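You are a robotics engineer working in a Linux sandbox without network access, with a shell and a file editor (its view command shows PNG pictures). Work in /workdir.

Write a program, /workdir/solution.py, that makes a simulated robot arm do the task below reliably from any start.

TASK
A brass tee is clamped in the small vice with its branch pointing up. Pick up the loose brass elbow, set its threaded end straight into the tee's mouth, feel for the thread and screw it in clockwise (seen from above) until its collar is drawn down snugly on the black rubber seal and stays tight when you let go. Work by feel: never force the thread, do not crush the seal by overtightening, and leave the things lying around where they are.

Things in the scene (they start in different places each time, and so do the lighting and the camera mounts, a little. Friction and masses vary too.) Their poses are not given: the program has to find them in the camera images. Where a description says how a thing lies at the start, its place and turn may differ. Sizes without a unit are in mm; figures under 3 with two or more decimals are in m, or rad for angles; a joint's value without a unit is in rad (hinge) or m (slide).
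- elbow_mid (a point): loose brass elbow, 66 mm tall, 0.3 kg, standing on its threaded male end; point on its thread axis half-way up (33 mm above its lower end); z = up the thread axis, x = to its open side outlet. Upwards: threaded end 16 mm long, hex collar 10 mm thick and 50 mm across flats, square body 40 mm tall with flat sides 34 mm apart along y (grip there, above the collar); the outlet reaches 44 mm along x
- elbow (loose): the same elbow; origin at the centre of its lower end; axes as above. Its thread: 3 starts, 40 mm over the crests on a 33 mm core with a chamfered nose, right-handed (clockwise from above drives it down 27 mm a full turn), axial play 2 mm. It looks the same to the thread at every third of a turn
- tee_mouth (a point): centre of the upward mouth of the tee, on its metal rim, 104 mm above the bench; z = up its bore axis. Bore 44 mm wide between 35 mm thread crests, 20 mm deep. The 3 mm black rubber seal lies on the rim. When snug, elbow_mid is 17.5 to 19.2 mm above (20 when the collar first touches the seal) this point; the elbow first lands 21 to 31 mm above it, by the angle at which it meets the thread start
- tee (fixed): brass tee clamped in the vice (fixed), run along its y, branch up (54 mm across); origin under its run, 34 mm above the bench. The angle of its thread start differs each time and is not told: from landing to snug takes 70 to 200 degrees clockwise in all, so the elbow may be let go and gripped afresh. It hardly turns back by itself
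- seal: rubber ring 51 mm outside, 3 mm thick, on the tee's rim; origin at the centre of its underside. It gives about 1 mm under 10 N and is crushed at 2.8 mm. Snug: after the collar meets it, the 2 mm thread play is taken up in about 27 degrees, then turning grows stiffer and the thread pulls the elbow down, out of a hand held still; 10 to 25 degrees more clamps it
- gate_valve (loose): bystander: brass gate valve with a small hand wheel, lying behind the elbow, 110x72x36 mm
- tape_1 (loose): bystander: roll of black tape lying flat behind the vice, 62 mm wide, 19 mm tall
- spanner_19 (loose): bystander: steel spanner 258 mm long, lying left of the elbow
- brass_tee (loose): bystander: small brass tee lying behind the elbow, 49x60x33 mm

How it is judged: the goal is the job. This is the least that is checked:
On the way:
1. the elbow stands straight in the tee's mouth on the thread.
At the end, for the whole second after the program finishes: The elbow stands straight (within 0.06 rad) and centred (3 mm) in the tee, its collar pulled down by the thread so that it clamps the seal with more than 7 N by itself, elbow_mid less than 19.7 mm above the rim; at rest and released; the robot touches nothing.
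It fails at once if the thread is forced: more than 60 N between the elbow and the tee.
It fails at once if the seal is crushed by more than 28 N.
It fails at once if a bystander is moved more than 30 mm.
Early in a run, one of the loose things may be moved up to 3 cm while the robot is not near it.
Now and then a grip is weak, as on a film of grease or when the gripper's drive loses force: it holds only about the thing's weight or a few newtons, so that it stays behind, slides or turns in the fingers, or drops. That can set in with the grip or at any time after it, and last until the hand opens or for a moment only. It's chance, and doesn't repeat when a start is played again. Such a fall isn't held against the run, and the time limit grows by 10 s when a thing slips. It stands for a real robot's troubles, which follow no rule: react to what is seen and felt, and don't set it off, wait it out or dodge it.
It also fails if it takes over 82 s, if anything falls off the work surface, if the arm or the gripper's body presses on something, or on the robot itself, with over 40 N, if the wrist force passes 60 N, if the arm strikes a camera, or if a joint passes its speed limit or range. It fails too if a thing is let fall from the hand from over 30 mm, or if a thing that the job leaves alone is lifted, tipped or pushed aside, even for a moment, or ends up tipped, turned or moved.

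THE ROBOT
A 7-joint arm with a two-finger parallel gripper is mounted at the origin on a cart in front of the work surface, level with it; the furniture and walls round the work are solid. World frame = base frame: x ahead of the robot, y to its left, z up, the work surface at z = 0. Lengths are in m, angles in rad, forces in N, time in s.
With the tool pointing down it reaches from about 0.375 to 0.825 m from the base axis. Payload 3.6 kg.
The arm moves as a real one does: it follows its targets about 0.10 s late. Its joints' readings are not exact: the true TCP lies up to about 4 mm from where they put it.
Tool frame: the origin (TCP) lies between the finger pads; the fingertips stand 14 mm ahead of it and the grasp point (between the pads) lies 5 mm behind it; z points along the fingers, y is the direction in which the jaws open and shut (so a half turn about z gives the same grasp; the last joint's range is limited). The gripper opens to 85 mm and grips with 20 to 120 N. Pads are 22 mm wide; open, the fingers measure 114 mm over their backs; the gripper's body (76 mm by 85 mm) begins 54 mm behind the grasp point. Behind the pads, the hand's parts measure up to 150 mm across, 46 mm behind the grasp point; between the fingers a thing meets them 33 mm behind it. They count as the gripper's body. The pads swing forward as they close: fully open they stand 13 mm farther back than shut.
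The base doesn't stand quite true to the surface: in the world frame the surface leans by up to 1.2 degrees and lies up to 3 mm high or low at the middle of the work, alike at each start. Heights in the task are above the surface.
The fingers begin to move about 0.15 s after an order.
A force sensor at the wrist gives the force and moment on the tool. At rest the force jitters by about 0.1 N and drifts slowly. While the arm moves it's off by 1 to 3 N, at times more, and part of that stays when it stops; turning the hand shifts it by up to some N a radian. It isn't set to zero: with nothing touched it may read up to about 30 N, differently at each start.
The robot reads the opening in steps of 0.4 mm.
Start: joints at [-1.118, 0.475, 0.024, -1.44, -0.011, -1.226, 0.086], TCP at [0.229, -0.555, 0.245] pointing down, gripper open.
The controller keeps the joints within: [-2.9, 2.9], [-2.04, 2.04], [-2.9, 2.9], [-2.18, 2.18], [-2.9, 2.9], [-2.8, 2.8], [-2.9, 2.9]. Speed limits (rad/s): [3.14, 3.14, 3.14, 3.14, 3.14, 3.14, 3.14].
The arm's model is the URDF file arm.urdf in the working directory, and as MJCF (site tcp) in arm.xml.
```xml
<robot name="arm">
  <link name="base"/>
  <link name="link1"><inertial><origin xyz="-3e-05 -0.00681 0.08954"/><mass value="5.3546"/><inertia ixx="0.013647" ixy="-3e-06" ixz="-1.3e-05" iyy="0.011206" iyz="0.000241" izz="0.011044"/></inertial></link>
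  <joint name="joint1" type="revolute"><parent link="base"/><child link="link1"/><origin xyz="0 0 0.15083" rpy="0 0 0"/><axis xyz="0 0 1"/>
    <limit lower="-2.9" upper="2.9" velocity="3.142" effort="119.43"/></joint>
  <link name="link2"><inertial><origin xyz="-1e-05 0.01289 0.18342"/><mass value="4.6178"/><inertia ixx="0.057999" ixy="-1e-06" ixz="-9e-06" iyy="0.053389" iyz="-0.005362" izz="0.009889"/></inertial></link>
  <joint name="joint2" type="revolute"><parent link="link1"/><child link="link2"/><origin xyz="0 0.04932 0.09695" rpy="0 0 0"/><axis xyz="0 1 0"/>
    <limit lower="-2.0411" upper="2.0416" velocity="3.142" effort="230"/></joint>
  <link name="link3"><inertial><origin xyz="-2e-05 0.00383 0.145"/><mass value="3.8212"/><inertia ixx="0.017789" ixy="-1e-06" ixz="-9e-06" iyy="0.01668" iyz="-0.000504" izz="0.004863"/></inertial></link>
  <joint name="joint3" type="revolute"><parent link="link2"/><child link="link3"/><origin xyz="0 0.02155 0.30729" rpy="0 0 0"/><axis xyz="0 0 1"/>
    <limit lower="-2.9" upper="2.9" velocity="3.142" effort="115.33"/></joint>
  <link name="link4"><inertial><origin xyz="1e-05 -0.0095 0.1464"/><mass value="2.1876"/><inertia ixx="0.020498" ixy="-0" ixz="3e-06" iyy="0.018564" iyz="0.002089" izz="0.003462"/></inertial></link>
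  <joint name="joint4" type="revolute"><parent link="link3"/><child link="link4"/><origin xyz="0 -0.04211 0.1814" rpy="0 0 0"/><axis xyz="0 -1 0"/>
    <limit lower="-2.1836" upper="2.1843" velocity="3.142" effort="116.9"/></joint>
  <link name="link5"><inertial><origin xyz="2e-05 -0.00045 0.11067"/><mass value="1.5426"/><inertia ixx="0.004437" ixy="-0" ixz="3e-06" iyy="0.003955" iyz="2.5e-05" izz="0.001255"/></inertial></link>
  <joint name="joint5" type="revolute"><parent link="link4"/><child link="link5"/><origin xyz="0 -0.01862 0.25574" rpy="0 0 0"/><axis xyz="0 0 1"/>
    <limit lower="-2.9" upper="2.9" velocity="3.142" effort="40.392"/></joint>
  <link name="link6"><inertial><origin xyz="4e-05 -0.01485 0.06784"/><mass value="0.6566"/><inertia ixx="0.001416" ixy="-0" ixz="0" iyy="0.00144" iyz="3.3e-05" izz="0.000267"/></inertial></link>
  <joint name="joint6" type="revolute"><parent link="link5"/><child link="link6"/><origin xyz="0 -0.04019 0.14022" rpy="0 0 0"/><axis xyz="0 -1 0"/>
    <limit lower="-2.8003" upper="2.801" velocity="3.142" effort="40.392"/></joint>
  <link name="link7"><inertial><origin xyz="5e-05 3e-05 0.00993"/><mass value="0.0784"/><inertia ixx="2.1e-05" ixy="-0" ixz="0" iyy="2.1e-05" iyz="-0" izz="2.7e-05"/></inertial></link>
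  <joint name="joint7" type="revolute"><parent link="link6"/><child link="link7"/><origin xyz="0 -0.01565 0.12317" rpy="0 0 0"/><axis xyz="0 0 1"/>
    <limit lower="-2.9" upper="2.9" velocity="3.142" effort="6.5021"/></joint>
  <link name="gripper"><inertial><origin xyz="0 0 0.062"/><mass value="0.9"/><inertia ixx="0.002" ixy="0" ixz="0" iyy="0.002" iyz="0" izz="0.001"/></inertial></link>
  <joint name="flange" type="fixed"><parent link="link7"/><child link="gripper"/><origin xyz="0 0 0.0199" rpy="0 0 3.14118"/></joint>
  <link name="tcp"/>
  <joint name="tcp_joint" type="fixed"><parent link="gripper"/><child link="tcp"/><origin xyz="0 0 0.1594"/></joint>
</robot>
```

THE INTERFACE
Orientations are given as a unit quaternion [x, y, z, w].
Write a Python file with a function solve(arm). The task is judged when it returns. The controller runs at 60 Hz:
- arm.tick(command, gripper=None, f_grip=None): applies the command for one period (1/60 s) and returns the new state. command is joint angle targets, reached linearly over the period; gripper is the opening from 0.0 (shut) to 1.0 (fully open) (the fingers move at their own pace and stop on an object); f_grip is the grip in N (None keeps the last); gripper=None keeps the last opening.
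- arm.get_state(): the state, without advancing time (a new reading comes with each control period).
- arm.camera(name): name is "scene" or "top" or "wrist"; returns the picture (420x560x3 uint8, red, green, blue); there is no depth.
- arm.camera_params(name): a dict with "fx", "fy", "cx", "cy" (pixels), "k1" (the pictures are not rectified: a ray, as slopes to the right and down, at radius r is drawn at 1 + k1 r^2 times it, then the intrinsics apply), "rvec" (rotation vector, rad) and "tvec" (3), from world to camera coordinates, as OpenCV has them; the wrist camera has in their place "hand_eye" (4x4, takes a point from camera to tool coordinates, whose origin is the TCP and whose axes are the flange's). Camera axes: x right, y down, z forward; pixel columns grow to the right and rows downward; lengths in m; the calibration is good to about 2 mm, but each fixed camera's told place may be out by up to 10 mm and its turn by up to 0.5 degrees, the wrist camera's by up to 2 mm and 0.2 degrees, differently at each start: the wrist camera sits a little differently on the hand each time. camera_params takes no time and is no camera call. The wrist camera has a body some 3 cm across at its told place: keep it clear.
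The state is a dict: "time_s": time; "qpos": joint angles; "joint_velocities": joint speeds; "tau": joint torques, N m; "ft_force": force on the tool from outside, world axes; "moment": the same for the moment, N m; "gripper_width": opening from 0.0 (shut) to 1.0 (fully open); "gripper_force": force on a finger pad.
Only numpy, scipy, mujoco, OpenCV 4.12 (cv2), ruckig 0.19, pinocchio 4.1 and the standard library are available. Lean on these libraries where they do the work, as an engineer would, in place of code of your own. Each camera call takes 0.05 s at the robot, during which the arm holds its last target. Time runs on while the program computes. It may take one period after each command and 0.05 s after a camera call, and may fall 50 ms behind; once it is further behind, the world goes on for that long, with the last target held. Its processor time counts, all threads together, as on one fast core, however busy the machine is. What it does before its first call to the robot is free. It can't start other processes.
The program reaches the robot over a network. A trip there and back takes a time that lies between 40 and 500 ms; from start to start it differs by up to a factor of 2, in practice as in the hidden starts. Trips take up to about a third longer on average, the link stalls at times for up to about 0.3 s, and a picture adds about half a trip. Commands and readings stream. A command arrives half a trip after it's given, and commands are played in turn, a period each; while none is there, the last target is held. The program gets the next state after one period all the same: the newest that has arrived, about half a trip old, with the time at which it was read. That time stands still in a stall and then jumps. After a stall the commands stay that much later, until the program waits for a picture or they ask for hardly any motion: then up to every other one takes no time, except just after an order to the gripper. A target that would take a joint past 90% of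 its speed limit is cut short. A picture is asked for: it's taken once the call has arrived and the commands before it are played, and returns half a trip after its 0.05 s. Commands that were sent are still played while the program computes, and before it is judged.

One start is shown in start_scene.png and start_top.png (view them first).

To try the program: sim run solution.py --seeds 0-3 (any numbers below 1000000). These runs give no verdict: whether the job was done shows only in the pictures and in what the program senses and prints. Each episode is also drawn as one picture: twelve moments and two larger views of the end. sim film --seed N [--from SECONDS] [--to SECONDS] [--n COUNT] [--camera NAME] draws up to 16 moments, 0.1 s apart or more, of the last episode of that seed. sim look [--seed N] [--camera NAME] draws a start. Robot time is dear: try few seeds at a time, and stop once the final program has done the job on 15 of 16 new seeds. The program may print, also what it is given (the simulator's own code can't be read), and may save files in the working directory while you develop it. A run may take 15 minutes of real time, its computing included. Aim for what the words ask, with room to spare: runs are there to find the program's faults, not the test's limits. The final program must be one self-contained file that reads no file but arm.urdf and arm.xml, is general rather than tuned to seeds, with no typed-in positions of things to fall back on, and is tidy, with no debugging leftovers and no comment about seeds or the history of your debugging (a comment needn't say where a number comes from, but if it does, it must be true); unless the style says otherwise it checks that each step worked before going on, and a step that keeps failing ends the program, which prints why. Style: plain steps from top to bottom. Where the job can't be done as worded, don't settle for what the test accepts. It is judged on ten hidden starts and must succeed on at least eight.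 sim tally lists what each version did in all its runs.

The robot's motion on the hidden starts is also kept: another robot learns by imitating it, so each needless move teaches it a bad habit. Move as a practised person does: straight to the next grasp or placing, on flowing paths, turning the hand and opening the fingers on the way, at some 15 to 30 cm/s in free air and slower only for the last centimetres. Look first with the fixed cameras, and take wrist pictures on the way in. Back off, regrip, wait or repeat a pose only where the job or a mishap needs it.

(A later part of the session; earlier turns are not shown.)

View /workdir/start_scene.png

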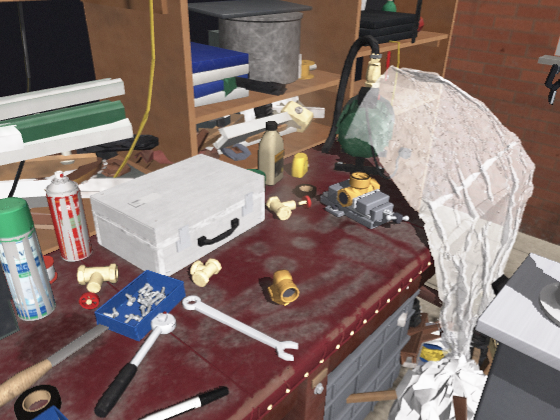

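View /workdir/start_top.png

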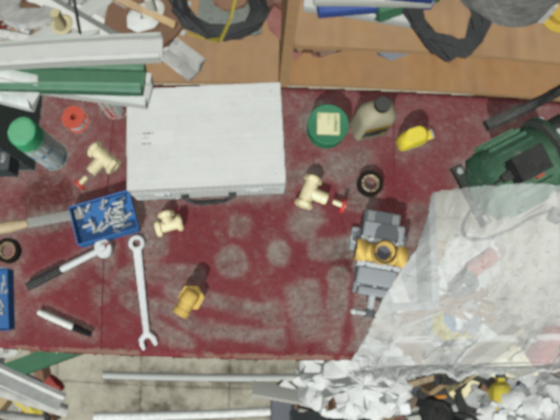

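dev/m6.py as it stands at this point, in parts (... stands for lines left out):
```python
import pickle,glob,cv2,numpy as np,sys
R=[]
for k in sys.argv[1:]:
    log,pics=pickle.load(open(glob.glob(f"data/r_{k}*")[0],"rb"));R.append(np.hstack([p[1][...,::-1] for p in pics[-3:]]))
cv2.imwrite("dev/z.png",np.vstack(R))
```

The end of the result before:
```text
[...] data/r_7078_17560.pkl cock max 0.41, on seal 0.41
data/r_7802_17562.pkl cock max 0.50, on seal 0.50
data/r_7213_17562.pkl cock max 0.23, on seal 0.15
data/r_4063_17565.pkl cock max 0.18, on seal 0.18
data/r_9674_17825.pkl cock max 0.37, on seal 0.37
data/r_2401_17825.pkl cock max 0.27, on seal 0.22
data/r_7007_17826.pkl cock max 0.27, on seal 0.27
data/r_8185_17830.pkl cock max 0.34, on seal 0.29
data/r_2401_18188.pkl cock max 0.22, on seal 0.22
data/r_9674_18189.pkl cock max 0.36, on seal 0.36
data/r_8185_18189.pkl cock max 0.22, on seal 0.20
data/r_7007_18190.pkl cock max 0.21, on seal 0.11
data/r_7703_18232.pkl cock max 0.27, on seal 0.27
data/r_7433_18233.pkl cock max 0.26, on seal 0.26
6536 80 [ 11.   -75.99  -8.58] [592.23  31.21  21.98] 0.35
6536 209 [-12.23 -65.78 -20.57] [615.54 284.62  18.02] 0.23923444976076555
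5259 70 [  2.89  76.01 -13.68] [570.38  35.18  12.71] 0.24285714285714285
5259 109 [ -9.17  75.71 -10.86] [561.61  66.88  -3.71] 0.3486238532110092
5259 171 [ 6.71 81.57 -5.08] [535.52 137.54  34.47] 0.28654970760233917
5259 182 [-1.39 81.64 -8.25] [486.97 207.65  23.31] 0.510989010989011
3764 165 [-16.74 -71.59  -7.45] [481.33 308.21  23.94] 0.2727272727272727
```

```bash
cd /workdir; cat > dev/t8.py <<'E'
exec(open("dev/t3.py").read().split("for f,e")[0])
C=np.array([.008,0,.038]);T=[]
for k,at in(("6536",(435,85)),("5259",(230,95)),("3764",(252,210))):
    log,pics=pickle.load(open(glob.glob(f"data/r_{k}*")[0],"rb"));x=pics[-3];p=P(x[1],x[3],x[2])
    o=min(brass_outline(p,np.r_[p.tool[:2,3],.02],1),key=lambda o:np.linalg.norm(o.mean(0)*p.focal+p.centre-at))
    ray=p.to_camera[:3,:3].T@np.r_[o.mean(0),1];c=p.eye+ray*(.018-p.eye[2])/ray[2]
    st=[frame(c,rotation_of(y*UP)@rotation_of([a,0,0])@rotation_of([0,0,r]))@frame(-C) for y in np.arange(24)*np.pi/12 for a in(1.76,-1.76) for r in (0,1.05,-1.05,.5,-.5)]
    st.sort(key=lambda s:np.abs(outline_error(p,s,o[::3])).mean())
    fs=[fit_elbow(p,o,s,[.03]*3+[1]*3,5.) for s in st[:12]]
    q,e=min((fit_elbow(p,o,f[0],[.01]*3+[.3]*3,1.) for f in fs),key=lambda f:f[1].mean())
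    print(k,len(o),np.degrees(np.arcsin(q[2,:3])),transform(q,C)*1e3,np.mean(e<1.5))
    im=cv2.resize(x[1][...,::-1],None,fx=4,fy=4,interpolation=cv2.INTER_CUBIC)
    for part in ELBOW:cv2.polylines(im,[cv2.convexHull(np.round((p.pixels(transform(q,part))+.5)*4-.5).astype(np.int32))],True,(255,0,0))
    T.append(im[at[1]*4-280:at[1]*4+280,at[0]*4-280:at[0]*4+280])
cv2.imwrite("dev/z.png",np.hstack(T))
E
OMP_NUM_THREADS=1 python dev/t8.py
```

View /workdir/dev/z.png

```text
6536 209 [-23.71 -57.08 -21.44] [607.96 274.06  62.68] 0.35406698564593303
5259 182 [ -3.35 -79.2  -10.26] [487.28 207.5   20.28] 0.7747252747252747
3764 165 [-37.44  48.34 -15.6 ] [476.92 314.4   45.16] 0.3696969696969697
```

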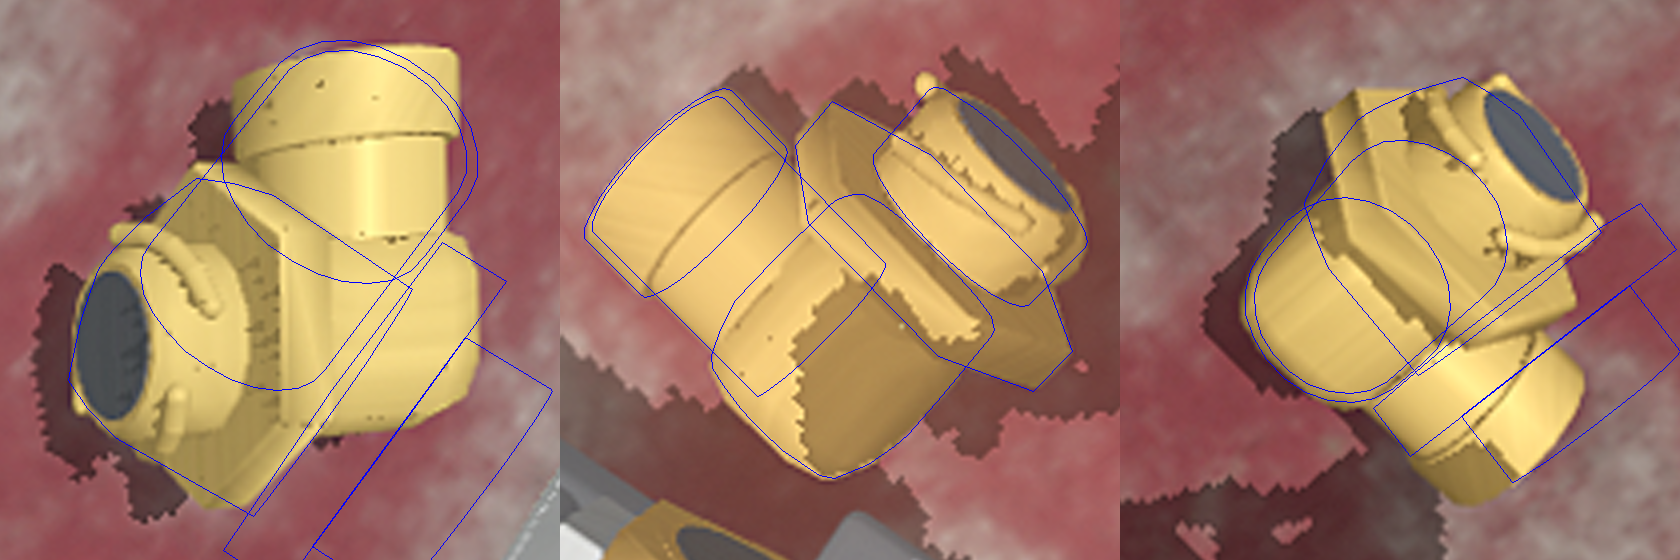

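```bash
cd /workdir; cp solution.py dev/v3.py; cat > solution.py <<'E'
"""Pick up the brass elbow and screw it into the tee until it clamps the seal.

The fixed cameras give rough places. Wrist pictures give the elbow's pose, the bench's lean and the
tee's mouth. The screwing goes by feel and ends on the moment that the clamped seal sets against the turn.
Units are m, rad, N and s.
"""
import os

import cv2
import mujoco
import numpy as np
import ruckig
from scipy.interpolate import BPoly
from scipy.ndimage import map_coordinates
from scipy.optimize import least_squares
from scipy.spatial.transform import Rotation

cv2.setNumThreads(1)

DT = 1 / 60
UP = np.array([0.0, 0.0, 1.0])
TRIES = 4

# The parts.
RIM_HEIGHT = 0.104
SEAL_THICKNESS = 0.003
SEAL_RADIUS = 0.02375           # middle of the ring, between the 44 mm bore and its 51 mm outer edge
SEATED_DEPTH = 0.013            # of the elbow's lower end below the rim when the collar meets the seal
LEAD = 0.027 / (2 * np.pi)      # descent per radian of turn
BODY_WIDTH = 0.034
BODY_LENGTH = 0.061             # from the body's back to the outlet's end
ELBOW_CENTRE = np.array([0.008, 0.0, 0.038])
LYING_ROLL = np.radians(101)    # a toppled elbow rests on its collar and the top of its body

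# The hand and its path.
STROKE = 0.085
OPENING = 0.056
GRIP_FORCE = 70.0
GRIP_HEIGHT = 0.044             # TCP above the elbow's lower end: the fingertips just clear the collar
LOOK_HEIGHT = 0.135             # TCP above the bench for a wrist picture of the elbow
CRUISE_HEIGHT = 0.46            # draws the first move up over the clutter at the bench's end
REACH = 0.79
WOUND_BACK = -2.2               # last joint at landing, which leaves room for the whole screwing turn
SENSOR_TO_THREAD = 0.195

# Screwing.
SEAL_TORQUE = 0.013             # N m of friction per newton on the seal
THREAD_TORQUE = 0.007           # N m per newton with which the thread pulls
SNUG_LOAD = 13.5                # load on the seal at which the turn is stopped; the arm's lag adds a little


class Failure(Exception):
    """A step did not work."""


class Unseen(Failure):
    """A picture does not show what was looked for."""


class Dropped(Failure):
    """The elbow is not, or no longer, properly between the fingers."""


class Missed(Failure):
    """The elbow has come down beside the thread."""


# ---------------------------------------------------------------- geometry

def frame(position=(0, 0, 0), rotation=np.eye(3)):
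    pose = np.eye(4)
    pose[:3, :3], pose[:3, 3] = rotation, position
    return pose


def transform(pose, points):
    return points @ pose[:3, :3].T + pose[:3, 3]


def rotation_of(vector):
    return cv2.Rodrigues(np.asarray(vector, float))[0]


def lean_of(axis):
    """Rotation vector that tips the vertical onto a unit axis."""
    return np.cross(UP, axis) / np.sinc(np.arccos(np.clip(axis[2], -1, 1)) / np.pi)


def pointing_down(yaw):
    c, s = np.cos(yaw), np.sin(yaw)
    return np.array([[c, s, 0], [s, -c, 0], [0, 0, -1.0]])


def yaw_of(pose):
    return np.arctan2(pose[1, 0], pose[0, 0])


def azimuth(vector):
    return np.arctan2(vector[1], vector[0])


def nearest(angle, to, period=2 * np.pi):
    """The angle, give or take whole periods, that lies nearest to another."""
    return to + (angle - to + period / 2) % period - period / 2


def yaw_over(point, last_joint):
    """The hand's yaw over a point when the last joint stands at about the given angle."""
    return azimuth(point) + 0.1 - last_joint


def smoothstep(x):
    x = np.clip(x, 0, 1)
    return x * x * (3 - 2 * x)


# ---------------------------------------------------------------- pictures

class Picture:
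    """An image with its lens model and the camera's pose in the world."""

    def __init__(self, image, params, tool=None):
        self.image = image.astype(np.float32)
        self.tool = tool
        self.focal = np.array([params["fx"], params["fy"]])
        self.centre = np.array([params["cx"], params["cy"]])
        self.k1 = params["k1"]
        if tool is None:
            self.to_camera = frame(params["tvec"], rotation_of(params["rvec"]))
        else:
            self.to_camera = np.linalg.inv(tool @ params["hand_eye"])
        self.eye = np.linalg.inv(self.to_camera)[:3, 3]

    def slopes(self, points):
        local = transform(self.to_camera, points)
        return local[..., :2] / local[..., 2:]

    def pixels(self, points):
        slopes = self.slopes(points)
        return slopes * (1 + self.k1 * (slopes ** 2).sum(-1, keepdims=True)) * self.focal + self.centre

    def undistort(self, pixels):
        drawn = ((pixels - self.centre) / self.focal)[:, None]
        return cv2.undistortPoints(drawn, np.eye(3), np.array([self.k1, 0, 0, 0]))[:, 0]

    def point_at(self, slopes, height):
        ray = np.r_[slopes, 1] @ self.to_camera[:3, :3]
        return self.eye + ray * (height - self.eye[2]) / ray[2]

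    def on_level(self, channel, xs, ys, height):
        """Resample an image channel on a horizontal grid; returns it with the grid's points."""
        points = np.stack(np.meshgrid(xs, ys, [height], indexing="ij"), -1)[:, :, 0]
        return cv2.remap(channel, self.pixels(points).astype(np.float32), None, cv2.INTER_LINEAR), points

    def brass(self):
        """0..1 for each pixel: deep yellow, unlike the red bench and the pale fittings."""
        red, green, blue = cv2.split(self.image)
        yellow = np.clip(((green - blue) / (green + 10) - 0.24) / 0.14, 0, 1)
        return yellow * np.clip((green / (red + 1) - 0.6) / 0.08, 0, 1) * (green > 40) * (red > 0.95 * green)

    def brass_outlines(self):
        """Slopes of the outlines of brass things, less the stretches made by the black fingers and the frame."""
        yellow = cv2.resize(0.85 * self.image[..., 1] - self.image[..., 2], None, fx=3, fy=3) > 23
        hidden = cv2.dilate(cv2.inRange(self.image, (0, 0, 0), (54, 54, 54)), np.ones((5, 5)))
        hidden[[0, -1]], hidden[:, [0, -1]] = 255, 255
        brass, outlines = self.brass(), []
        for contour in cv2.findContours(yellow.astype(np.uint8), cv2.RETR_EXTERNAL, cv2.CHAIN_APPROX_NONE)[0]:
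            points = contour[::6, 0]
            points = points[hidden[points[:, 1] // 3, points[:, 0] // 3] == 0]
            if len(points) > 30:
                inside = cv2.fillPoly(np.zeros(brass.shape, np.uint8), [contour // 3], 1) > 0
                if brass[inside].mean() > 0.4:
                    outlines.append(self.undistort((points + 0.5) / 3 - 0.5))
        return outlines


# ------------------------------------------------- rough places, from afar

def elbow_from_above(x, y):
    return (np.hypot(x, y) < 0.026) | ((x > 0) & (x < 0.044) & (abs(y) < 0.018))


def tee_from_above(x, y):
    radius = np.hypot(x, y)
    return (((abs(x) < 0.021) & (abs(y) < 0.052)) | (radius < 0.027)) & (radius > 0.017)


def best_match(top, scene, shape, height):
    """Find a brass shape in the top view, within reach, where the scene view shows brass too: (score, point, yaw)."""
    cell, half = 0.004, 14
    xs, ys = np.arange(0.25, REACH + 0.06, cell), np.arange(-0.4, REACH, cell)
    plan, points = top.on_level(top.brass(), xs, ys, height)
    side = scene.brass()
    support = np.mean([scene.on_level(side, xs, ys, height + step)[0] for step in (-0.012, 0.008)], 0)
    support = cv2.dilate(cv2.blur(support, (5, 5)), np.ones((9, 9)))
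    support *= np.linalg.norm(points[..., :2], axis=-1) < REACH
    x, y = np.mgrid[-half:half + 1, -half:half + 1] * cell
    plan, matches = np.pad(plan, half), []
    for yaw in np.arange(0, 2 * np.pi, np.pi / 12):
        c, s = np.cos(yaw), np.sin(yaw)
        inside = shape(c * x + s * y, c * y - s * x).astype(np.float32)
        template = (2 * inside - (np.hypot(x, y) < half * cell)) / inside.sum()
        score = cv2.matchTemplate(plan, template, cv2.TM_CCORR) * support
        matches.append((score.max(), points[np.unravel_index(score.argmax(), score.shape)], yaw))
    return max(matches, key=lambda match: match[0])


def survey(top, scene):
    """Rough pose of the elbow and place of the tee's mouth."""
    elbow_score, elbow, yaw = best_match(top, scene, elbow_from_above, 0.04)
    tee_score, tee, _ = best_match(top, scene, tee_from_above, 0.085)
    if elbow_score < 0.35 or tee_score < 0.15 or np.linalg.norm((elbow - tee)[:2]) < 0.05:
        raise Unseen("the fixed cameras do not show both the elbow and the tee")
    return frame([*elbow[:2], 0], rotation_of(yaw * UP)), np.array([*tee[:2], RIM_HEIGHT])


# ------------------------------------- exact poses, from the wrist camera

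def elbow_parts():
    """The elbow's outward shape in its own frame, as convex point sets: thread, collar, body, outlet, bead."""
    turn = np.linspace(0, 2 * np.pi, 24, endpoint=False)
    c, s = np.cos(turn), np.sin(turn)

    def layer(x, y, z):
        return np.column_stack(np.broadcast_arrays(x, y, z))

    square = (abs(c) ** 3.6 + abs(s) ** 3.6) ** (-1 / 3.6)
    body = [(26, 17, 17), (40, 18, 17), (50, 18.5, 17.4), (56, 17.4, 16), (61, 15.6, 14.5), (64, 9, 9), (66, 3, 3)]
    parts = [[layer(radius * c, radius * s, z) for z, radius in ((0, 14), (3, 17), (16, 17))],
             [layer(28.87 * c[::4], 28.87 * s[::4], z) for z in (16, 26)],
             [layer(a * square * c, b * square * s, z) for z, a, b in body],
             [layer(x, 16.3 * c, 46.2 + 16.3 * s) for x in (5, 44)],
             [layer(x, 18.1 * c, 46.2 + 18.1 * s) for x in (31, 44)]]
    return [np.vstack(part) / 1000 for part in parts]


ELBOW = elbow_parts()
STANDING = [frame(ELBOW_CENTRE[2] * UP) @ frame(-ELBOW_CENTRE)]
LYING = [frame(0.023 * UP, rotation_of([roll, 0, 0])) @ frame(-ELBOW_CENTRE) for roll in (LYING_ROLL, -LYING_ROLL)]


def outline_error(picture, pose, outline):
    """Distance in pixels from each outline point to the silhouette of the elbow at a pose; negative inside."""
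    distances = []
    for part in ELBOW:
        slopes = picture.slopes(transform(pose, part))
        hull = slopes[cv2.convexHull(slopes.astype(np.float32), returnPoints=False)[:, 0]]
        normals = (np.roll(hull, -1, 0) - hull)[:, ::-1] * (1, -1)
        normals /= np.linalg.norm(normals, axis=1, keepdims=True) + 1e-12
        distances.append((outline @ normals.T - (normals * hull).sum(1)).max(1))
    return np.min(distances, 0) * picture.focal[0]


def fit_elbow(picture, outline, guess, axes, spread, tolerance):
    """Fit the elbow to an outline; spread is how far it may shift along and turn about the given axes.

    Returns the pose and the outline points' distances from it.
    """
    pivot = frame(transform(guess, GRIP_HEIGHT * UP), axes)
    local = np.linalg.inv(pivot) @ guess

    def pose_of(x):
        return pivot @ frame(x[:3] * spread[:3], rotation_of(x[3:] * spread[3:])) @ local

    def residuals(x):
        return np.r_[outline_error(picture, pose_of(x), outline), 2 * x]

    fit = least_squares(residuals, np.zeros(6), loss="cauchy", f_scale=tolerance, max_nfev=15, ftol=1e-3)
    return pose_of(fit.x), np.abs(fit.fun[:-6])


def find_loose_elbow(picture, near, rests):
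    """Pose of the elbow on the bench in one of the given ways of resting, starting with the brass nearest a point."""
    def middle(slopes):
        return picture.point_at((slopes.min(0) + slopes.max(0)) / 2, 0.035)

    def laid_over(outline, rest, yaw):
        pose = frame(middle(outline) * (1, 1, 0) - 0.003 * UP, rotation_of(yaw * UP)) @ rest
        return frame(middle(outline) - middle(picture.slopes(transform(pose, np.vstack(ELBOW))))) @ pose

    for outline in sorted(picture.brass_outlines(), key=lambda o: np.linalg.norm(middle(o) - near))[:3]:
        starts = [laid_over(outline, rest, yaw) for rest in rests for yaw in np.arange(0, 2 * np.pi, np.pi / 12)]
        starts.sort(key=lambda start: np.abs(outline_error(picture, start, outline[::3])).mean())
        rough = [fit_elbow(picture, outline[::3], start, np.eye(3), [0.02, 0.02, 0.003, 0, 0, 0.5], 4.0)
                 for start in starts[:2 + len(rests)]]
        pose = max(rough, key=lambda fit: np.sum(fit[1] < 2))[0]
        sway, share = (0.002, 0.7) if is_standing(pose) else (0.03, 0.55)
        pose, errors = fit_elbow(picture, outline, pose, np.eye(3), [0.01, 0.01, 0.005, sway, sway, 0.2], 1.0)
        if np.mean(errors < 1.5) > share and len(errors) > 70:
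            return pose
    raise Unseen("the wrist camera does not show the elbow on the bench")


def is_standing(elbow):
    return elbow[2, 2] > 0.9


def held_outline(picture, pose, slack):
    """The outline points within some pixels of where the held elbow should be."""
    outline = np.vstack([np.empty((0, 2)), *picture.brass_outlines()])
    outline = outline[outline_error(picture, pose, outline) < slack]
    if len(outline) < 50:
        raise Dropped("the wrist camera does not show the elbow in the hand")
    return outline


def find_gripped_elbow(picture, elbow):
    """Pose in the tool frame of the elbow just gripped, which the pads hold square."""
    in_hand = np.linalg.inv(picture.tool) @ elbow
    pose = picture.tool @ frame(in_hand[:3, 3] * (1, 0, 1), pointing_down(0 if in_hand[0, 0] > 0 else np.pi))
    outline = held_outline(picture, pose, 15)
    for tolerance in (4.0, 0.8):
        pose, errors = fit_elbow(picture, outline, pose, pose[:3, :3], [0.003, 0.003, 0.001, 0, 0, 0], tolerance)
    if np.sum(errors < 1.5) < 60:
        raise Dropped("the elbow does not sit square between the fingers")
    return np.linalg.inv(picture.tool) @ pose


def find_carried_elbow(picture, in_hand):
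    """Pose of the carried elbow in the tool frame, and whether it has slid or swung between the pads."""
    gripped = picture.tool @ in_hand
    outline = held_outline(picture, gripped, 70)
    starts = [gripped @ frame(GRIP_HEIGHT * UP, rotation_of([0, pitch, 0])) @ frame(-(GRIP_HEIGHT + slide) * UP)
              for pitch in np.arange(-0.6, 0.61, 0.15) for slide in np.arange(0, 0.025, 0.006)]
    starts.sort(key=lambda start: np.minimum(np.abs(outline_error(picture, start, outline[::3])), 10).sum())
    axes, spread = gripped[:3, :3], [0.005, 0, 0.005, 0, 0.1, 0]
    rough = [fit_elbow(picture, outline[::3], start, axes, spread, 3.0) for start in starts[:3]]
    pose, errors = fit_elbow(picture, outline, max(rough, key=lambda fit: np.sum(fit[1] < 1.5))[0], axes, spread, 0.8)
    if np.sum(errors < 1) < 50:
        raise Dropped("the wrist camera does not show the elbow in the hand")
    if np.sum(np.abs(outline_error(picture, gripped, outline)) < 1) > 0.7 * np.sum(errors < 1):
        return in_hand, False
    return np.linalg.inv(picture.tool) @ pose, True


def find_mouth(picture, guess):
    """Centre of the tee's rim, from the black ring of the seal."""
    cell, lift = 0.001, SEAL_THICKNESS / 2 * UP
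    red = cv2.GaussianBlur(picture.image[..., 0], (0, 0), 0.6)
    around = cv2.morphologyEx(red, cv2.MORPH_CLOSE, cv2.getStructuringElement(cv2.MORPH_ELLIPSE, (13, 13)))
    span = np.arange(-0.07, 0.07, cell)
    dark_lines, points = picture.on_level((around - red) / (around + 30), guess[0] + span, guess[1] + span,
                                          (guess + lift)[2])
    ring = (abs(np.hypot(*np.mgrid[-27:28, -27:28]) * cell - SEAL_RADIUS) < 0.0012).astype(np.float32)
    score = cv2.filter2D(dark_lines, -1, ring, borderType=cv2.BORDER_CONSTANT)
    centre = points[np.unravel_index(score.argmax(), score.shape)]

    turn = np.linspace(0, 2 * np.pi, 96, endpoint=False)
    spokes = np.column_stack([np.cos(turn), np.sin(turn), 0 * turn])
    offsets = np.linspace(0, 0.003, 31)

    def residuals(c, rays):
        hits = picture.eye + rays * ((c[2] - picture.eye[2]) / rays[:, 2:])
        return (np.linalg.norm(hits - c, axis=1) - SEAL_RADIUS) * 1000

    for _ in range(2):
        edges, seen = [], True
        for radii in (SEAL_RADIUS - offsets, SEAL_RADIUS + offsets):
            pixels = picture.pixels(centre + spokes[:, None] * radii[:, None])
            profile = map_coordinates(red, [pixels[..., 1], pixels[..., 0]], order=1)
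            rise = np.diff(profile)
            weight = np.maximum(rise - 0.5 * rise.max(1, keepdims=True), 1e-9)
            edges.append(weight @ (radii[1:] + radii[:-1]) / 2 / weight.sum(1))
            seen = seen & (profile.max(1) > 1.2 * profile.min(1) + 10)
        if seen.sum() < 40:
            raise Unseen("the wrist camera does not show the tee's seal")
        rays = (centre + spokes * np.mean(edges, 0)[:, None] - picture.eye)[seen]
        fit = least_squares(residuals, centre, loss="cauchy", f_scale=0.2, x_scale=0.001, args=(rays,))
        centre = fit.x
    if np.sum(abs(fit.fun) < 0.4) < 40 or abs(centre[2] - RIM_HEIGHT) > 0.015:
        raise Unseen("the dark ring in the wrist picture is not the tee's seal")
    return centre - lift


def find_bench_normal(top, wrist, foot):
    """Upward normal of the bench: the lean at which its stains agree in the top view and a wrist picture."""
    cell, window, margin = 0.0015, 21, 25
    span = np.arange(-0.22, 0.22, cell)
    grains, masks = [], []
    for picture, blur in ((top, 0.8), (wrist, 1.5)):
        red, green, blue = cv2.split(picture.image)
        bench = (red > 55) & (red < 253) & (green < 0.98 * red) & (green - blue < 0.2 * green)
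        plan, points = picture.on_level(np.dstack([green / (red + 1), bench]), foot[0] + span, foot[1] + span, foot[2])
        mask = cv2.erode((plan[..., 1] > 0.99).astype(np.float32), np.ones((3, 3)))
        fine, coarse = (cv2.GaussianBlur(plan[..., 0] * mask, (0, 0), sigma)
                        / (cv2.GaussianBlur(mask, (0, 0), sigma) + 1e-3) for sigma in (blur, 3.5))
        grains.append((fine - coarse) * mask)
        masks.append(mask)

    match = cv2.matchTemplate(np.pad(grains[0], margin), grains[1], cv2.TM_CCORR)
    shift = np.array(np.unravel_index(match.argmax(), match.shape)) - margin
    both = np.roll(masks[0], -shift, (0, 1)) * masks[1]
    plans = [np.clip(128 + 40 * grain * both / grain[both > 0].std(), 0, 255).astype(np.uint8)
             for grain in (grains[1], np.roll(grains[0], -shift, (0, 1)))]
    usable = (cv2.blur(both, (window, window)) > 0.97).astype(np.uint8)
    marks = cv2.goodFeaturesToTrack(plans[0], 400, 0.01, 5, mask=usable, blockSize=11)
    if marks is None or len(marks) < 25:
        raise Unseen("the wrist picture shows too little of the bench")
    moved, found, _ = cv2.calcOpticalFlowPyrLK(*plans, marks, None, winSize=(window, window), maxLevel=1)
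    found = found[:, 0] > 0
    rays = [points[0, 0] + np.pad(cells * cell, ((0, 0), (0, 1))) - picture.eye
            for cells, picture in ((moved[found, 0, ::-1] + shift, top), (marks[found, 0, ::-1], wrist))]

    def residuals(x):
        normal, scale_and_turn = np.r_[x[:2], 1], np.array([[1 + x[2], x[3]], [-x[3], 1 + x[2]]])
        hits = [picture.eye - foot + ray * ((foot - picture.eye) @ normal / (ray @ normal))[:, None]
                for picture, ray in zip((top, wrist), rays)]
        return (hits[0][:, :2] @ scale_and_turn + x[4:] - hits[1][:, :2]).ravel() * 1000

    fit = least_squares(residuals, np.r_[0, 0, 0, 0, -shift * cell], loss="soft_l1")
    fit = least_squares(residuals, fit.x, loss="cauchy", f_scale=0.2)
    if np.median(np.abs(fit.fun)) > 0.5 or np.linalg.norm(fit.x[:2]) > 0.03:
        raise Unseen("the bench's stains do not agree in the top and wrist pictures")
    return np.r_[fit.x[:2], 1] / np.linalg.norm([*fit.x[:2], 1])


# ------------------------------------------------------------------- robot

class Robot:
    """Commands the hand by the place, yaw and lean of its working point, and reads its sensors.

    The working point is the TCP while the hand is empty and the elbow's lower end while it is held.
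    """

    def __init__(self, arm):
        folder = os.path.dirname(os.path.abspath(__file__))
        self.model = mujoco.MjModel.from_xml_path(os.path.join(folder, "arm.xml"))
        self.data = mujoco.MjData(self.model)
        self.arm = arm
        self.state = arm.get_state()
        self.fresh = True                       # False while the link stalls
        self.joints = np.array(self.state["qpos"])
        self.tool = self.forward(self.joints)
        self.yaw = yaw_of(self.tool)
        self.work_with(frame())
        self.opening = STROKE
        self.free_readings = []
        self.offset = np.zeros((3, 6))          # of the wrist sensor: constant, cos(yaw) and sin(yaw) terms
        self.wrench = np.zeros(6)               # smoothed, less the offset

    def forward(self, joints):
        self.data.qpos[:] = joints
        mujoco.mj_kinematics(self.model, self.data)
        return frame(self.data.site_xpos[0], self.data.site_xmat[0].reshape(3, 3))

    def inverse(self, goal):
        """Joint angles for a tool pose, next to the last ones; the third joint keeps its angle."""
        joints, jacobian, used = self.joints.copy(), np.zeros((6, 7)), [0, 1, 3, 4, 5, 6]
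        for _ in range(10):
            pose = self.forward(joints)
            error = np.r_[goal[:3, 3] - pose[:3, 3], Rotation.from_matrix(goal[:3, :3] @ pose[:3, :3].T).as_rotvec()]
            if (np.abs(error).max() < 1e-6 and np.all(np.abs(joints) < self.model.jnt_range[:, 1] - 0.01)
                    and np.abs(joints - self.joints).max() < 2.8 * DT):
                return joints
            mujoco.mj_comPos(self.model, self.data)
            mujoco.mj_jacSite(self.model, self.data, jacobian[:3], jacobian[3:], 0)
            joints[used] += np.linalg.solve(jacobian[:, used], error)
        raise Failure("the arm cannot reach the next pose")

    def work_with(self, work):
        """Make a frame given in tool coordinates (z downward) the working point, without moving."""
        self.work = work
        pose = self.forward(self.joints) @ work
        self.point, self.lean = pose[:3, 3], lean_of(-pose[:3, 2])
        self.yaw = nearest(yaw_of(rotation_of(-self.lean) @ pose[:3, :3]), self.yaw)

    def hold(self, in_hand):
        """Work with the lower end of the elbow, given its pose in the tool frame; the pads centre it sideways."""
        facing = pointing_down(0 if in_hand[0, 0] > 0 else np.pi)
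        self.work_with(frame(in_hand[:3, 3] * (1, 0, 1), in_hand[:3, :3] @ facing))

    def step(self):
        goal = frame(self.point, rotation_of(self.lean) @ pointing_down(self.yaw)) @ np.linalg.inv(self.work)
        self.joints = self.inverse(goal)
        self.read(self.arm.tick(self.joints, self.opening / STROKE, GRIP_FORCE))

    def read(self, state):
        self.fresh = state["time_s"] > self.state["time_s"]
        self.state = state
        self.tool = self.forward(state["qpos"])
        self.reading = np.r_[state["ft_force"], state["moment"]]
        self.yaw_terms = np.r_[1, self.tool[:2, 0]]
        if self.fresh:
            self.wrench += 0.3 * (self.reading - self.yaw_terms @ self.offset - self.wrench)

    @property
    def measured_point(self):
        return transform(self.tool, self.work[:3, 3])

    @property
    def width(self):
        return self.state["gripper_width"] * STROKE

    @property
    def push(self):
        """Force with which the hand pushes down."""
        return self.wrench[2]

    @property
    def torque(self):
        """Moment that resists a clockwise turn."""
        return -self.tool[:3, 2] @ self.wrench[3:]

    @property
    def cocking(self):
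        """Moment that tips the elbow in its thread."""
        return (self.wrench[3:] - np.cross(SENSOR_TO_THREAD * self.tool[:3, 2], self.wrench[:3]))[:2]

    def is_empty(self):
        return self.width < BODY_WIDTH - 0.005

    def move(self, points, yaw=None, lean=None, speed=0.3, end_speed=0.0, turn_span=(0.0, 1.0), stop=None):
        """Follow the Bezier curve with these control points, turning and leaning the hand over a span of it.

        Brakes early if stop() comes true.
        """
        curve = BPoly(np.vstack([self.point, *points])[:, None], [0, 1])
        pace = np.linalg.norm(curve(np.linspace(0, 1, 30), 1), axis=1) + 1e-6
        first_yaw, first_lean = self.yaw, self.lean
        turn = 0.0 if yaw is None else yaw - first_yaw
        tilt = np.zeros(3) if lean is None else lean - first_lean
        span = turn_span[1] - turn_span[0]
        length = max(pace.max(), 0.85 * speed * (abs(turn) + 2 * np.linalg.norm(tilt)) / span)
        plan, output, generator = ruckig.InputParameter(1), ruckig.OutputParameter(1), ruckig.Ruckig(1, DT)
        plan.target_position, plan.target_velocity = [1.0], [end_speed / pace[-1]]
        plan.max_velocity, plan.max_acceleration, plan.max_jerk = [speed / length], [0.7 / length], [2.5 / length]
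        result = ruckig.Result.Working
        while result == ruckig.Result.Working:
            result = generator.update(plan, output)
            output.pass_to_input(plan)
            done = min(output.new_position[0], 1.0)
            turned = smoothstep((done - turn_span[0]) / span)
            self.point, self.yaw, self.lean = curve(done), first_yaw + turn * turned, first_lean + tilt * turned
            self.step()
            if np.linalg.norm(self.lean) < 0.05:
                self.free_readings.append(np.r_[self.yaw_terms, self.reading])
            if stop and stop():
                plan.control_interface, plan.target_velocity = ruckig.ControlInterface.Velocity, [0.0]

    def comply(self, sink, turn):
        """One period of sinking (m/s) and turning clockwise (rad/s) while yielding to sideways force."""
        if self.fresh:
            side = self.wrench[:3] * (1, 1, 0)
            give = 0.0003 * side * (1 - 1 / max(np.linalg.norm(side), 1.0))
            self.point = self.point + DT * (give - sink * rotation_of(self.lean) @ UP)
            self.yaw -= DT * turn
        self.step()

    def settle(self):
        """Wait until the arm has come to rest."""
        calm = 0
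        for _ in range(90):
            self.step()
            near = np.abs(self.state["qpos"] - self.joints).max() < 0.01
            calm = calm + self.fresh if near and np.abs(self.state["joint_velocities"]).max() < 0.015 else 0
            if calm == 4:
                return

    def look(self, camera):
        before = self.state["qpos"]
        image = self.arm.camera(camera)
        self.read(self.arm.get_state())
        tool = self.forward((before + self.state["qpos"]) / 2) if camera == "wrist" else None
        return Picture(image, self.arm.camera_params(camera), tool)

    def zero_sensor(self):
        """Null the present reading; how it shifts with the hand's yaw is fitted to the readings in free air."""
        readings = np.array(self.free_readings)
        self.offset = np.linalg.lstsq(readings[:, :3], readings[:, 3:], rcond=None)[0]
        self.offset[:, 2] = 0
        rest = []
        for _ in range(5):
            self.step()
            rest.append(self.reading - self.yaw_terms @ self.offset)
        self.offset[0] += np.mean(rest, 0)
        self.wrench[:] = 0

    def set_fingers(self, opening):
        """Order an opening and wait until the fingers have stopped."""
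        self.opening = opening
        widths = []
        for _ in range(150):
            self.step()
            if self.fresh:
                widths.append(self.width)
            if len(widths) > 4 and np.ptp(widths[-4:]) < 0.0005 and (np.ptp(widths) > 0.004 or len(widths) > 45):
                return


# ------------------------------------------------------------------- steps

def look_pose(elbow):
    """Place and yaw from which to picture a standing elbow: above it, facing its flats, with little wrist turn."""
    yaw = nearest(yaw_of(elbow), yaw_over(elbow[:3, 3], WOUND_BACK / 2), np.pi)
    return np.r_[elbow[:2, 3], LOOK_HEIGHT] - 0.01 * pointing_down(yaw)[:, 0], yaw


def fly_to_elbow(robot, elbow):
    """Swing round the base and over the bench's end to just above the elbow."""
    start, (end, yaw) = robot.point[:2], look_pose(elbow)
    middle = (start + end[:2]) / np.linalg.norm(start + end[:2]) * np.linalg.norm(start)
    guides = [start + 0.1 * (middle - start), middle, end[:2] + 0.25 * (middle - end[:2])]
    robot.move([*(np.r_[guide, CRUISE_HEIGHT] for guide in guides), end], yaw, np.zeros(3))


def inspect_elbow(robot, top, elbow):
    """Exact pose of the elbow and the bench's normal; a poor picture is taken again from higher up."""
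    for attempt in range(TRIES):
        robot.settle()
        picture = robot.look("wrist")
        try:
            elbow = find_loose_elbow(picture, elbow[:3, 3], STANDING)
            return elbow, find_bench_normal(top, picture, elbow[:3, 3])
        except Unseen as trouble:
            print(f"Looking again: {trouble}.")
            robot.move([robot.point + 0.035 * UP - 0.015 * robot.tool[:3, 0]])
    raise Failure("the elbow and the bench round it cannot be made out")


def grip_elbow(robot, elbow, normal):
    """Go down square to the bench and grip the elbow's flats. Returns its pose in the hand."""
    grip = elbow[:3, 3] + GRIP_HEIGHT * normal
    yaw = nearest(yaw_of(elbow), robot.yaw, np.pi)
    yaw = nearest(yaw, yaw_over(grip, 0), np.pi) if abs(yaw - yaw_over(grip, 0)) > 2.75 else yaw
    robot.opening = OPENING
    robot.move([grip + 0.075 * normal, grip + 0.05 * normal, grip], yaw, lean_of(normal), speed=0.17,
               turn_span=(0, 0.5))
    robot.set_fingers(0.0)
    if abs(robot.width - BODY_WIDTH) > 0.003:
        raise Dropped(f"the fingers closed to {robot.width * 1000:.0f} mm, not on the elbow's flats")
    return find_gripped_elbow(robot.look("wrist"), elbow)


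def carry_to_tee(robot, in_hand, mouth, normal, distance):
    """Lift the elbow to just beside the mouth, where the wrist camera sees both, with the wrist wound back."""
    robot.hold(in_hand)
    yaw = yaw_over(mouth, WOUND_BACK)
    side = pointing_down(yaw)[:, 1]
    view = mouth + distance * side * np.sign(side[1]) + 0.028 * UP
    corner = np.r_[robot.point[:2], view[2] + 0.01]
    robot.move([corner - 0.02 * UP, corner + 0.25 * (view - corner), view], yaw, lean_of(normal),
               turn_span=(0.15, 1), stop=robot.is_empty)
    robot.settle()
    if robot.is_empty():
        raise Dropped("the elbow slid out of the fingers")


def inspect_tee(robot, in_hand, mouth):
    """From one picture: the elbow's pose in the hand, whether it has slipped, and the mouth's exact place."""
    picture = robot.look("wrist")
    in_hand, slipped = find_carried_elbow(picture, in_hand)
    # The pads centre the elbow, so its sideways offset in the picture is the camera's own error.
    return in_hand, slipped, find_mouth(picture, mouth) - in_hand[1, 3] * picture.tool[:3, 1]


def set_into_mouth(robot, in_hand, mouth, normal):
    """Bring the elbow over the mouth and lower it until it lands on the thread."""
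    robot.hold(in_hand)
    robot.zero_sensor()
    entry = mouth + SEAL_THICKNESS * normal
    corner = entry + 0.025 * normal
    robot.move([corner, corner, entry], lean=lean_of(normal), speed=0.2, end_speed=0.006, turn_span=(0, 0.6),
               stop=robot.is_empty)
    while robot.push < 4 and not robot.is_empty():
        if (mouth - robot.point)[2] > SEATED_DEPTH + 0.012:
            raise Missed("the elbow does not land on anything")
        robot.comply(0.006, 0)
    if robot.is_empty():
        raise Dropped("the elbow slid out of the fingers")


def screw_down(robot, mouth, slipped):
    """Turn clockwise, riding lightly on the thread, until the seal is clamped.

    Returns None when it is, or else the reason for gripping afresh.
    """
    rate, cocking, mark = 0.0, np.zeros(2), (robot.yaw, robot.measured_point[2])
    while (robot.torque + THREAD_TORQUE * min(robot.push, 6)) / (SEAL_TORQUE + THREAD_TORQUE) < SNUG_LOAD:
        cocking += 0.1 * (robot.cocking - cocking)
        if abs(robot.width - BODY_WIDTH) > 0.002:
            return "the fingers are giving way"
        if robot.torque > 0.05 and (slipped or np.linalg.norm(cocking) > 0.6):
            return "the elbow sits askew in the fingers"
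        if np.linalg.norm(robot.wrench[:3]) > 35:
            return "the thread binds"
        if robot.measured_point[2] < mark[1] - 0.0015:
            mark = (robot.yaw, robot.measured_point[2])
        if mark[0] - robot.yaw > 1.6:
            raise Missed("the elbow turns without sinking")
        if robot.joints[6] > 2.7:
            raise Failure("the elbow turns without growing snug")
        rate += np.clip(np.interp(robot.torque, [0.02, 0.06, 0.18], [0.7, 0.35, 0.2]) - rate, -3 * DT, 2 * DT)
        # The hand never rises: the big joints stick when they reverse.
        robot.comply(np.clip((10 - robot.push) / 8, 0, 1.5) * LEAD * rate, rate)
    if (mouth - robot.measured_point)[2] < SEATED_DEPTH - 0.004:
        return "the turn has grown stiff above the seal"
    return None


def tighten(robot, mouth, normal, slipped):
    """Screw the elbow snug, gripping afresh when the grip has let it slip."""
    for attempt in range(TRIES):
        trouble = screw_down(robot, mouth, slipped and attempt == 0)
        if trouble is None:
            return
        print(f"Gripping afresh: {trouble}.")
        regrip(robot, mouth, normal)
    raise Failure(trouble)


def let_go(robot, normal):
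    robot.set_fingers(OPENING)
    if robot.width < OPENING - 0.005:
        raise Failure("the fingers do not open")
    robot.move([robot.point + 0.06 * normal], speed=0.2)


# -------------------------------------------------------------- recoveries

def regrip(robot, mouth, normal):
    """Let the elbow settle square in the tee, and grip it afresh."""
    robot.settle()
    overrun = np.arcsin(np.clip((robot.width - BODY_WIDTH + 0.001) / 0.022, 0, 0.7))    # pads prised off the flats
    depth = np.clip((mouth - robot.measured_point)[2], 0.002, SEATED_DEPTH)
    grip = robot.measured_point + ((mouth - robot.measured_point)[2] - depth + GRIP_HEIGHT + 0.002) * normal
    robot.set_fingers(OPENING)
    robot.work_with(frame())
    robot.move([grip], robot.yaw + overrun, lean_of(normal), speed=0.1)
    robot.set_fingers(0.0)
    robot.work_with(frame((GRIP_HEIGHT + 0.002) * UP))
    if abs(robot.width - BODY_WIDTH) > 0.003:
        raise Failure("the elbow in the tee cannot be gripped afresh")


def lift_out(robot, mouth):
    """Raise the elbow clear of the mouth, feeling that the thread does not hold it."""
    while robot.point[2] < mouth[2] + 0.008:
        if robot.push < -20:
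            raise Failure("the elbow is stuck in the tee's mouth")
        robot.comply(-0.008, 0)


def find_lost_elbow(robot, point, yaw):
    """Open the hand, go to a vantage point and return the pose of the elbow on the bench."""
    robot.work_with(frame())
    robot.opening = STROKE
    robot.move([np.r_[robot.point[:2], max(robot.point[2], point[2])], point], yaw, np.zeros(3), turn_span=(0.3, 1))
    robot.settle()
    return find_loose_elbow(robot.look("wrist"), point * (1, 1, 0), STANDING + LYING)


def shift_lying_elbow(robot, elbow, goal, slant, first_yaw, last_yaw):
    """Grip the elbow between its back and its outlet, with the hand slanted to its axis, and set it down at a goal.

    The hand's yaws at picking and at placing are those nearest to the given ones.
    """
    axis = np.array([0, np.sign(elbow[2, 1]) * np.sin(slant), np.cos(slant)])
    stations = []
    for pose in (elbow, goal):
        back = pose[:3, :3] @ axis
        jaws = rotation_of(-lean_of(back)) @ pose[:3, 0]
        stations.append((transform(pose, np.array([0.0135, 0, 0.048])), back, azimuth(jaws) + np.pi / 2))
    (pick, pick_back, pick_yaw), (place, place_back, place_yaw) = stations
    yaw = nearest(pick_yaw, first_yaw, np.pi)
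    above = [np.r_[point[:2], LOOK_HEIGHT + 0.02] for point in (pick + 0.05 * pick_back, pick, place)]
    robot.move([above[0]], yaw, lean_of(pick_back))
    robot.move([pick + 0.07 * pick_back, pick + 0.04 * pick_back, pick], speed=0.15)
    robot.set_fingers(0.0)
    if abs(robot.width - BODY_LENGTH) > 0.006:
        raise Dropped("the fingers did not close on the toppled elbow")
    robot.move([above[1], above[1] + 0.05 * UP, above[2] + 0.05 * UP, above[2], place + 0.002 * UP],
               nearest(place_yaw + yaw - pick_yaw, last_yaw), lean_of(place_back), turn_span=(0.2, 0.8),
               stop=robot.is_empty)
    robot.settle()
    if robot.is_empty():
        raise Dropped("the toppled elbow slid out of the fingers")
    robot.set_fingers(STROKE)
    robot.move([place + 0.04 * place_back, place + 0.06 * place_back, above[2] + 0.05 * place_back * (1, 1, 0)],
               speed=0.2)


def stand_up(robot, elbow, home):
    """Stand a toppled elbow on its old place: lay it there with its top away from the tee, then swing it upright."""
    away, side = azimuth(home) + np.pi / 2, np.sign(elbow[2, 1])
    lying = frame(home, rotation_of((away + side * np.pi / 2) * UP)) @ LYING[0 if side > 0 else 1]
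    standing = frame(home, rotation_of((away - side * np.pi / 2) * UP))
    shift_lying_elbow(robot, elbow, lying, LYING_ROLL, yaw_over(elbow[:3, 3], 0), yaw_over(home, 0))
    shift_lying_elbow(robot, lying, standing, np.radians(60), away, away - np.pi)
    return standing


def recover_elbow(robot, home, mouth, normal):
    """Find the elbow after the hand has lost it, stand it up if it has toppled, and return its pose."""
    robot.work_with(frame())
    vantage = np.r_[robot.point[:2], max(robot.point[2], LOOK_HEIGHT)], robot.yaw
    for attempt in range(TRIES + 2):
        try:
            elbow = find_lost_elbow(robot, *vantage)
            if not is_standing(elbow):
                vantage = look_pose(stand_up(robot, elbow, home))
            elif np.linalg.norm((elbow[:3, 3] - robot.point)[:2]) > 0.04:
                vantage = look_pose(elbow)
            else:
                return elbow
        except (Unseen, Dropped) as trouble:
            print(f"Looking again: {trouble}.")
            middle = (home + mouth) / 2
            yaw = yaw_over(middle, 0 if attempt % 2 else WOUND_BACK)
            vantage = np.r_[middle[:2], 0.3], yaw
    raise Failure("the dropped elbow cannot be recovered")


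# ----------------------------------------------------------------- the job

def fit_elbow_to_tee(robot):
    top = robot.look("top")
    elbow, mouth = survey(top, robot.look("scene"))
    fly_to_elbow(robot, elbow)
    elbow, normal = inspect_elbow(robot, top, elbow)
    home, in_hand, slipped = elbow[:3, 3], None, False
    for view_distance in (0.07, 0.06, 0.085, 0.07):
        try:
            if in_hand is None:
                in_hand = grip_elbow(robot, elbow, normal)
            carry_to_tee(robot, in_hand, mouth, normal, view_distance)
            in_hand, has_moved, mouth = inspect_tee(robot, in_hand, mouth)
            slipped = slipped or has_moved
            set_into_mouth(robot, in_hand, mouth, normal)
            tighten(robot, mouth, normal, slipped)
            let_go(robot, normal)
            return
        except Dropped as trouble:
            print(f"Picking up again: {trouble}.")
            elbow, in_hand, slipped = recover_elbow(robot, home, mouth, normal), None, False
        except Missed as trouble:
            print(f"Setting in again: {trouble}.")
            lift_out(robot, mouth)
        except Unseen as trouble:
            print(f"Looking again: {trouble}.")
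    raise Failure("the elbow could not be started in the thread")


def solve(arm):
    robot = Robot(arm)
    try:
        fit_elbow_to_tee(robot)
        print("The elbow is screwed down snugly on the seal.")
    except Failure as failure:
        print(f"Stopped: {failure}.")
E
cat > dev/t9.py <<'E'
exec(open("dev/t3.py").read().split("for f,e")[0])
import os
for k in("6536","5259","3764","8047"):
    log,pics=pickle.load(open(glob.glob(f"data/r_{k}*")[0],"rb"));x=pics[-3];p=P(x[1],x[3],x[2]);t=time.time()
    try:q=find_loose_elbow(p,p.tool[:3,3]*(1,1,0),STANDING+LYING);print(k,np.degrees(np.arcsin(q[2,:3])),transform(q,ELBOW_CENTRE)*1e3,time.time()-t)
    except Unseen as e:print(k,e)
for f in sorted(glob.glob("data/r_*"),key=os.path.getmtime)[5:]:
    log,pics=pickle.load(open(f,"rb"));top=Picture(pics[0][1],pics[0][2]);t=[time.time()]
    e,m=survey(top,Picture(pics[1][1],pics[1][2]));t+=[time.time()];w=[P(x[1],x[3],x[2]) for x in pics[2:5] if x[0]=="wrist"]
    e=find_loose_elbow(w[0],e[:3,3],STANDING+LYING);t+=[time.time()];n=find_bench_normal(top,w[0],e[:3,3]);t+=[time.time()];h=find_gripped_elbow(w[1],e);t+=[time.time()]
    try:h2,sl=find_carried_elbow(w[2],h);t+=[time.time()];m=find_mouth(w[2],m)
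    except Failure as x:sl=x
    print(f[7:],e[:3,3]*1e3,n[:2]*1e3,h[:3,3]*1e3,sl,m*1e3,np.diff(t))
E
OMP_NUM_THREADS=1 python dev/t9.py
```

```text
6536 [ -4.73  75.06 -14.14] [619.65 288.17  19.08] 0.3088953495025635
5259 [ -2.9  -79.11 -10.48] [487.25 207.6   20.5 ] 0.246840238571167
3764 [ -6.43  75.75 -12.67] [482.83 300.68  18.65] 0.23488926887512207
8047 the wrist camera does not show the elbow on the bench
7078_17560.pkl [484.23 262.08  -3.1 ] [ 4.12 17.46] [ 0.59 -0.91 43.52] False [484.49 -21.85 105.25] [0.06 0.21 0.05 0.04 0.08]
7802_17562.pkl [436.17 197.54  -1.86] [ 2.73 16.95] [ 1.08  0.19 42.31] False [645.19  41.37 103.39] [0.05 0.18 0.05 0.04 0.09]
7213_17562.pkl [471.09 336.59  -6.52] [ 2.5  16.69] [-0.05 -0.47 42.85] True [476.3  124.3  101.65] [0.05 0.32 0.08 0.05 0.19]
4063_17565.pkl [499.15 283.02  -4.5 ] [ 0.51 14.79] [ 0.54 -0.02 43.24] True [489.48  77.26 102.68] [0.08 0.29 0.07 0.06 0.15]
9674_17825.pkl [481.24 251.7   -3.6 ] [-1.93 14.67] [ 0.18  0.05 43.94] False [471.74 -21.89 103.38] [0.08 0.28 0.07 0.05 0.14]
2401_17825.pkl [466.15 351.59  -5.66] [ 0.96 16.68] [ 0.87 -1.64 43.28] False [597.26  53.9  102.86] [0.08 0.29 0.07 0.07 0.15]
7007_17826.pkl [481.43 403.1   -5.52] [ 0.16 15.04] [-0.08  0.43 43.08] False [560.09 108.26 103.33] [0.08 0.3  0.07 0.06 0.15]
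8185_17830.pkl [419.8  444.18  -5.92] [-1.23 17.85] [ 0.83 -1.08 42.97] False [653.52  46.76 103.62] [0.05 0.19 0.04 0.04 0.09]
5259_17898.pkl [516.77 437.4   -6.34] [-2.57 18.63] [ 0.85 -1.45 42.9 ] the wrist camera does not show the elbow in the hand [538. 136. 104.] [0.05 0.17 0.05 0.04]
3764_17905.pkl [472.79 404.67  -6.4 ] [ 0.08 15.43] [ 0.46 -0.21 43.03] the wrist camera does not show the elbow in the hand [522.  44. 104.] [0.05 0.25 0.07 0.05]
6536_17905.pkl [539.49 287.74  -3.4 ] [ 4.37 14.74] [ 0.44  0.1  43.43] the wrist camera does not show the elbow in the hand [566.  28. 104.] [0.05 0.17 0.05 0.04]
8047_17908.pkl [537.26 269.87  -3.8 ] [ 1.88 15.69] [ 1.13 -0.35 42.76] the wrist camera does not show the elbow in the hand [566.  52. 104.] [0.06 0.18 0.05 0.05]
2401_18188.pkl [466.12 351.6   -5.67] [ 0.85 16.72] [ 0.07 -1.63 43.05] False [597.31  53.8  102.77] [0.05 0.19 0.05 0.04 0.09]
9674_18189.pkl [481.24 251.7   -3.7 ] [-2.11 14.64] [-0.22  0.12 43.55] False [471.55 -21.88 103.32] [0.05 0.19 0.05 0.04 0.09]
8185_18189.pkl [419.81 444.18  -5.96] [-1.7  17.94] [-0.28 -1.01 42.61] False [653.55  46.81 103.75] [0.07 0.2  0.05 0.04 0.08]
7007_18190.pkl [481.43 403.1   -5.54] [ 0.3  14.62] [-0.67  0.4  42.78] False [560.07 108.23 103.28] [0.05 0.19 0.04 0.04 0.09]
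7703_18232.pkl [605.76 319.68  -3.63] [ 0.53 14.35] [ 0.13  0.71 43.93] False [606.82  35.19 104.12] [0.05 0.18 0.04 0.05 0.09]
7433_18233.pkl [495.8  304.75  -3.47] [ 1.92 18.98] [-0.24 -0.41 43.45] False [518.97 175.46 104.02] [0.05 0.16 0.04 0.04 0.09]
```

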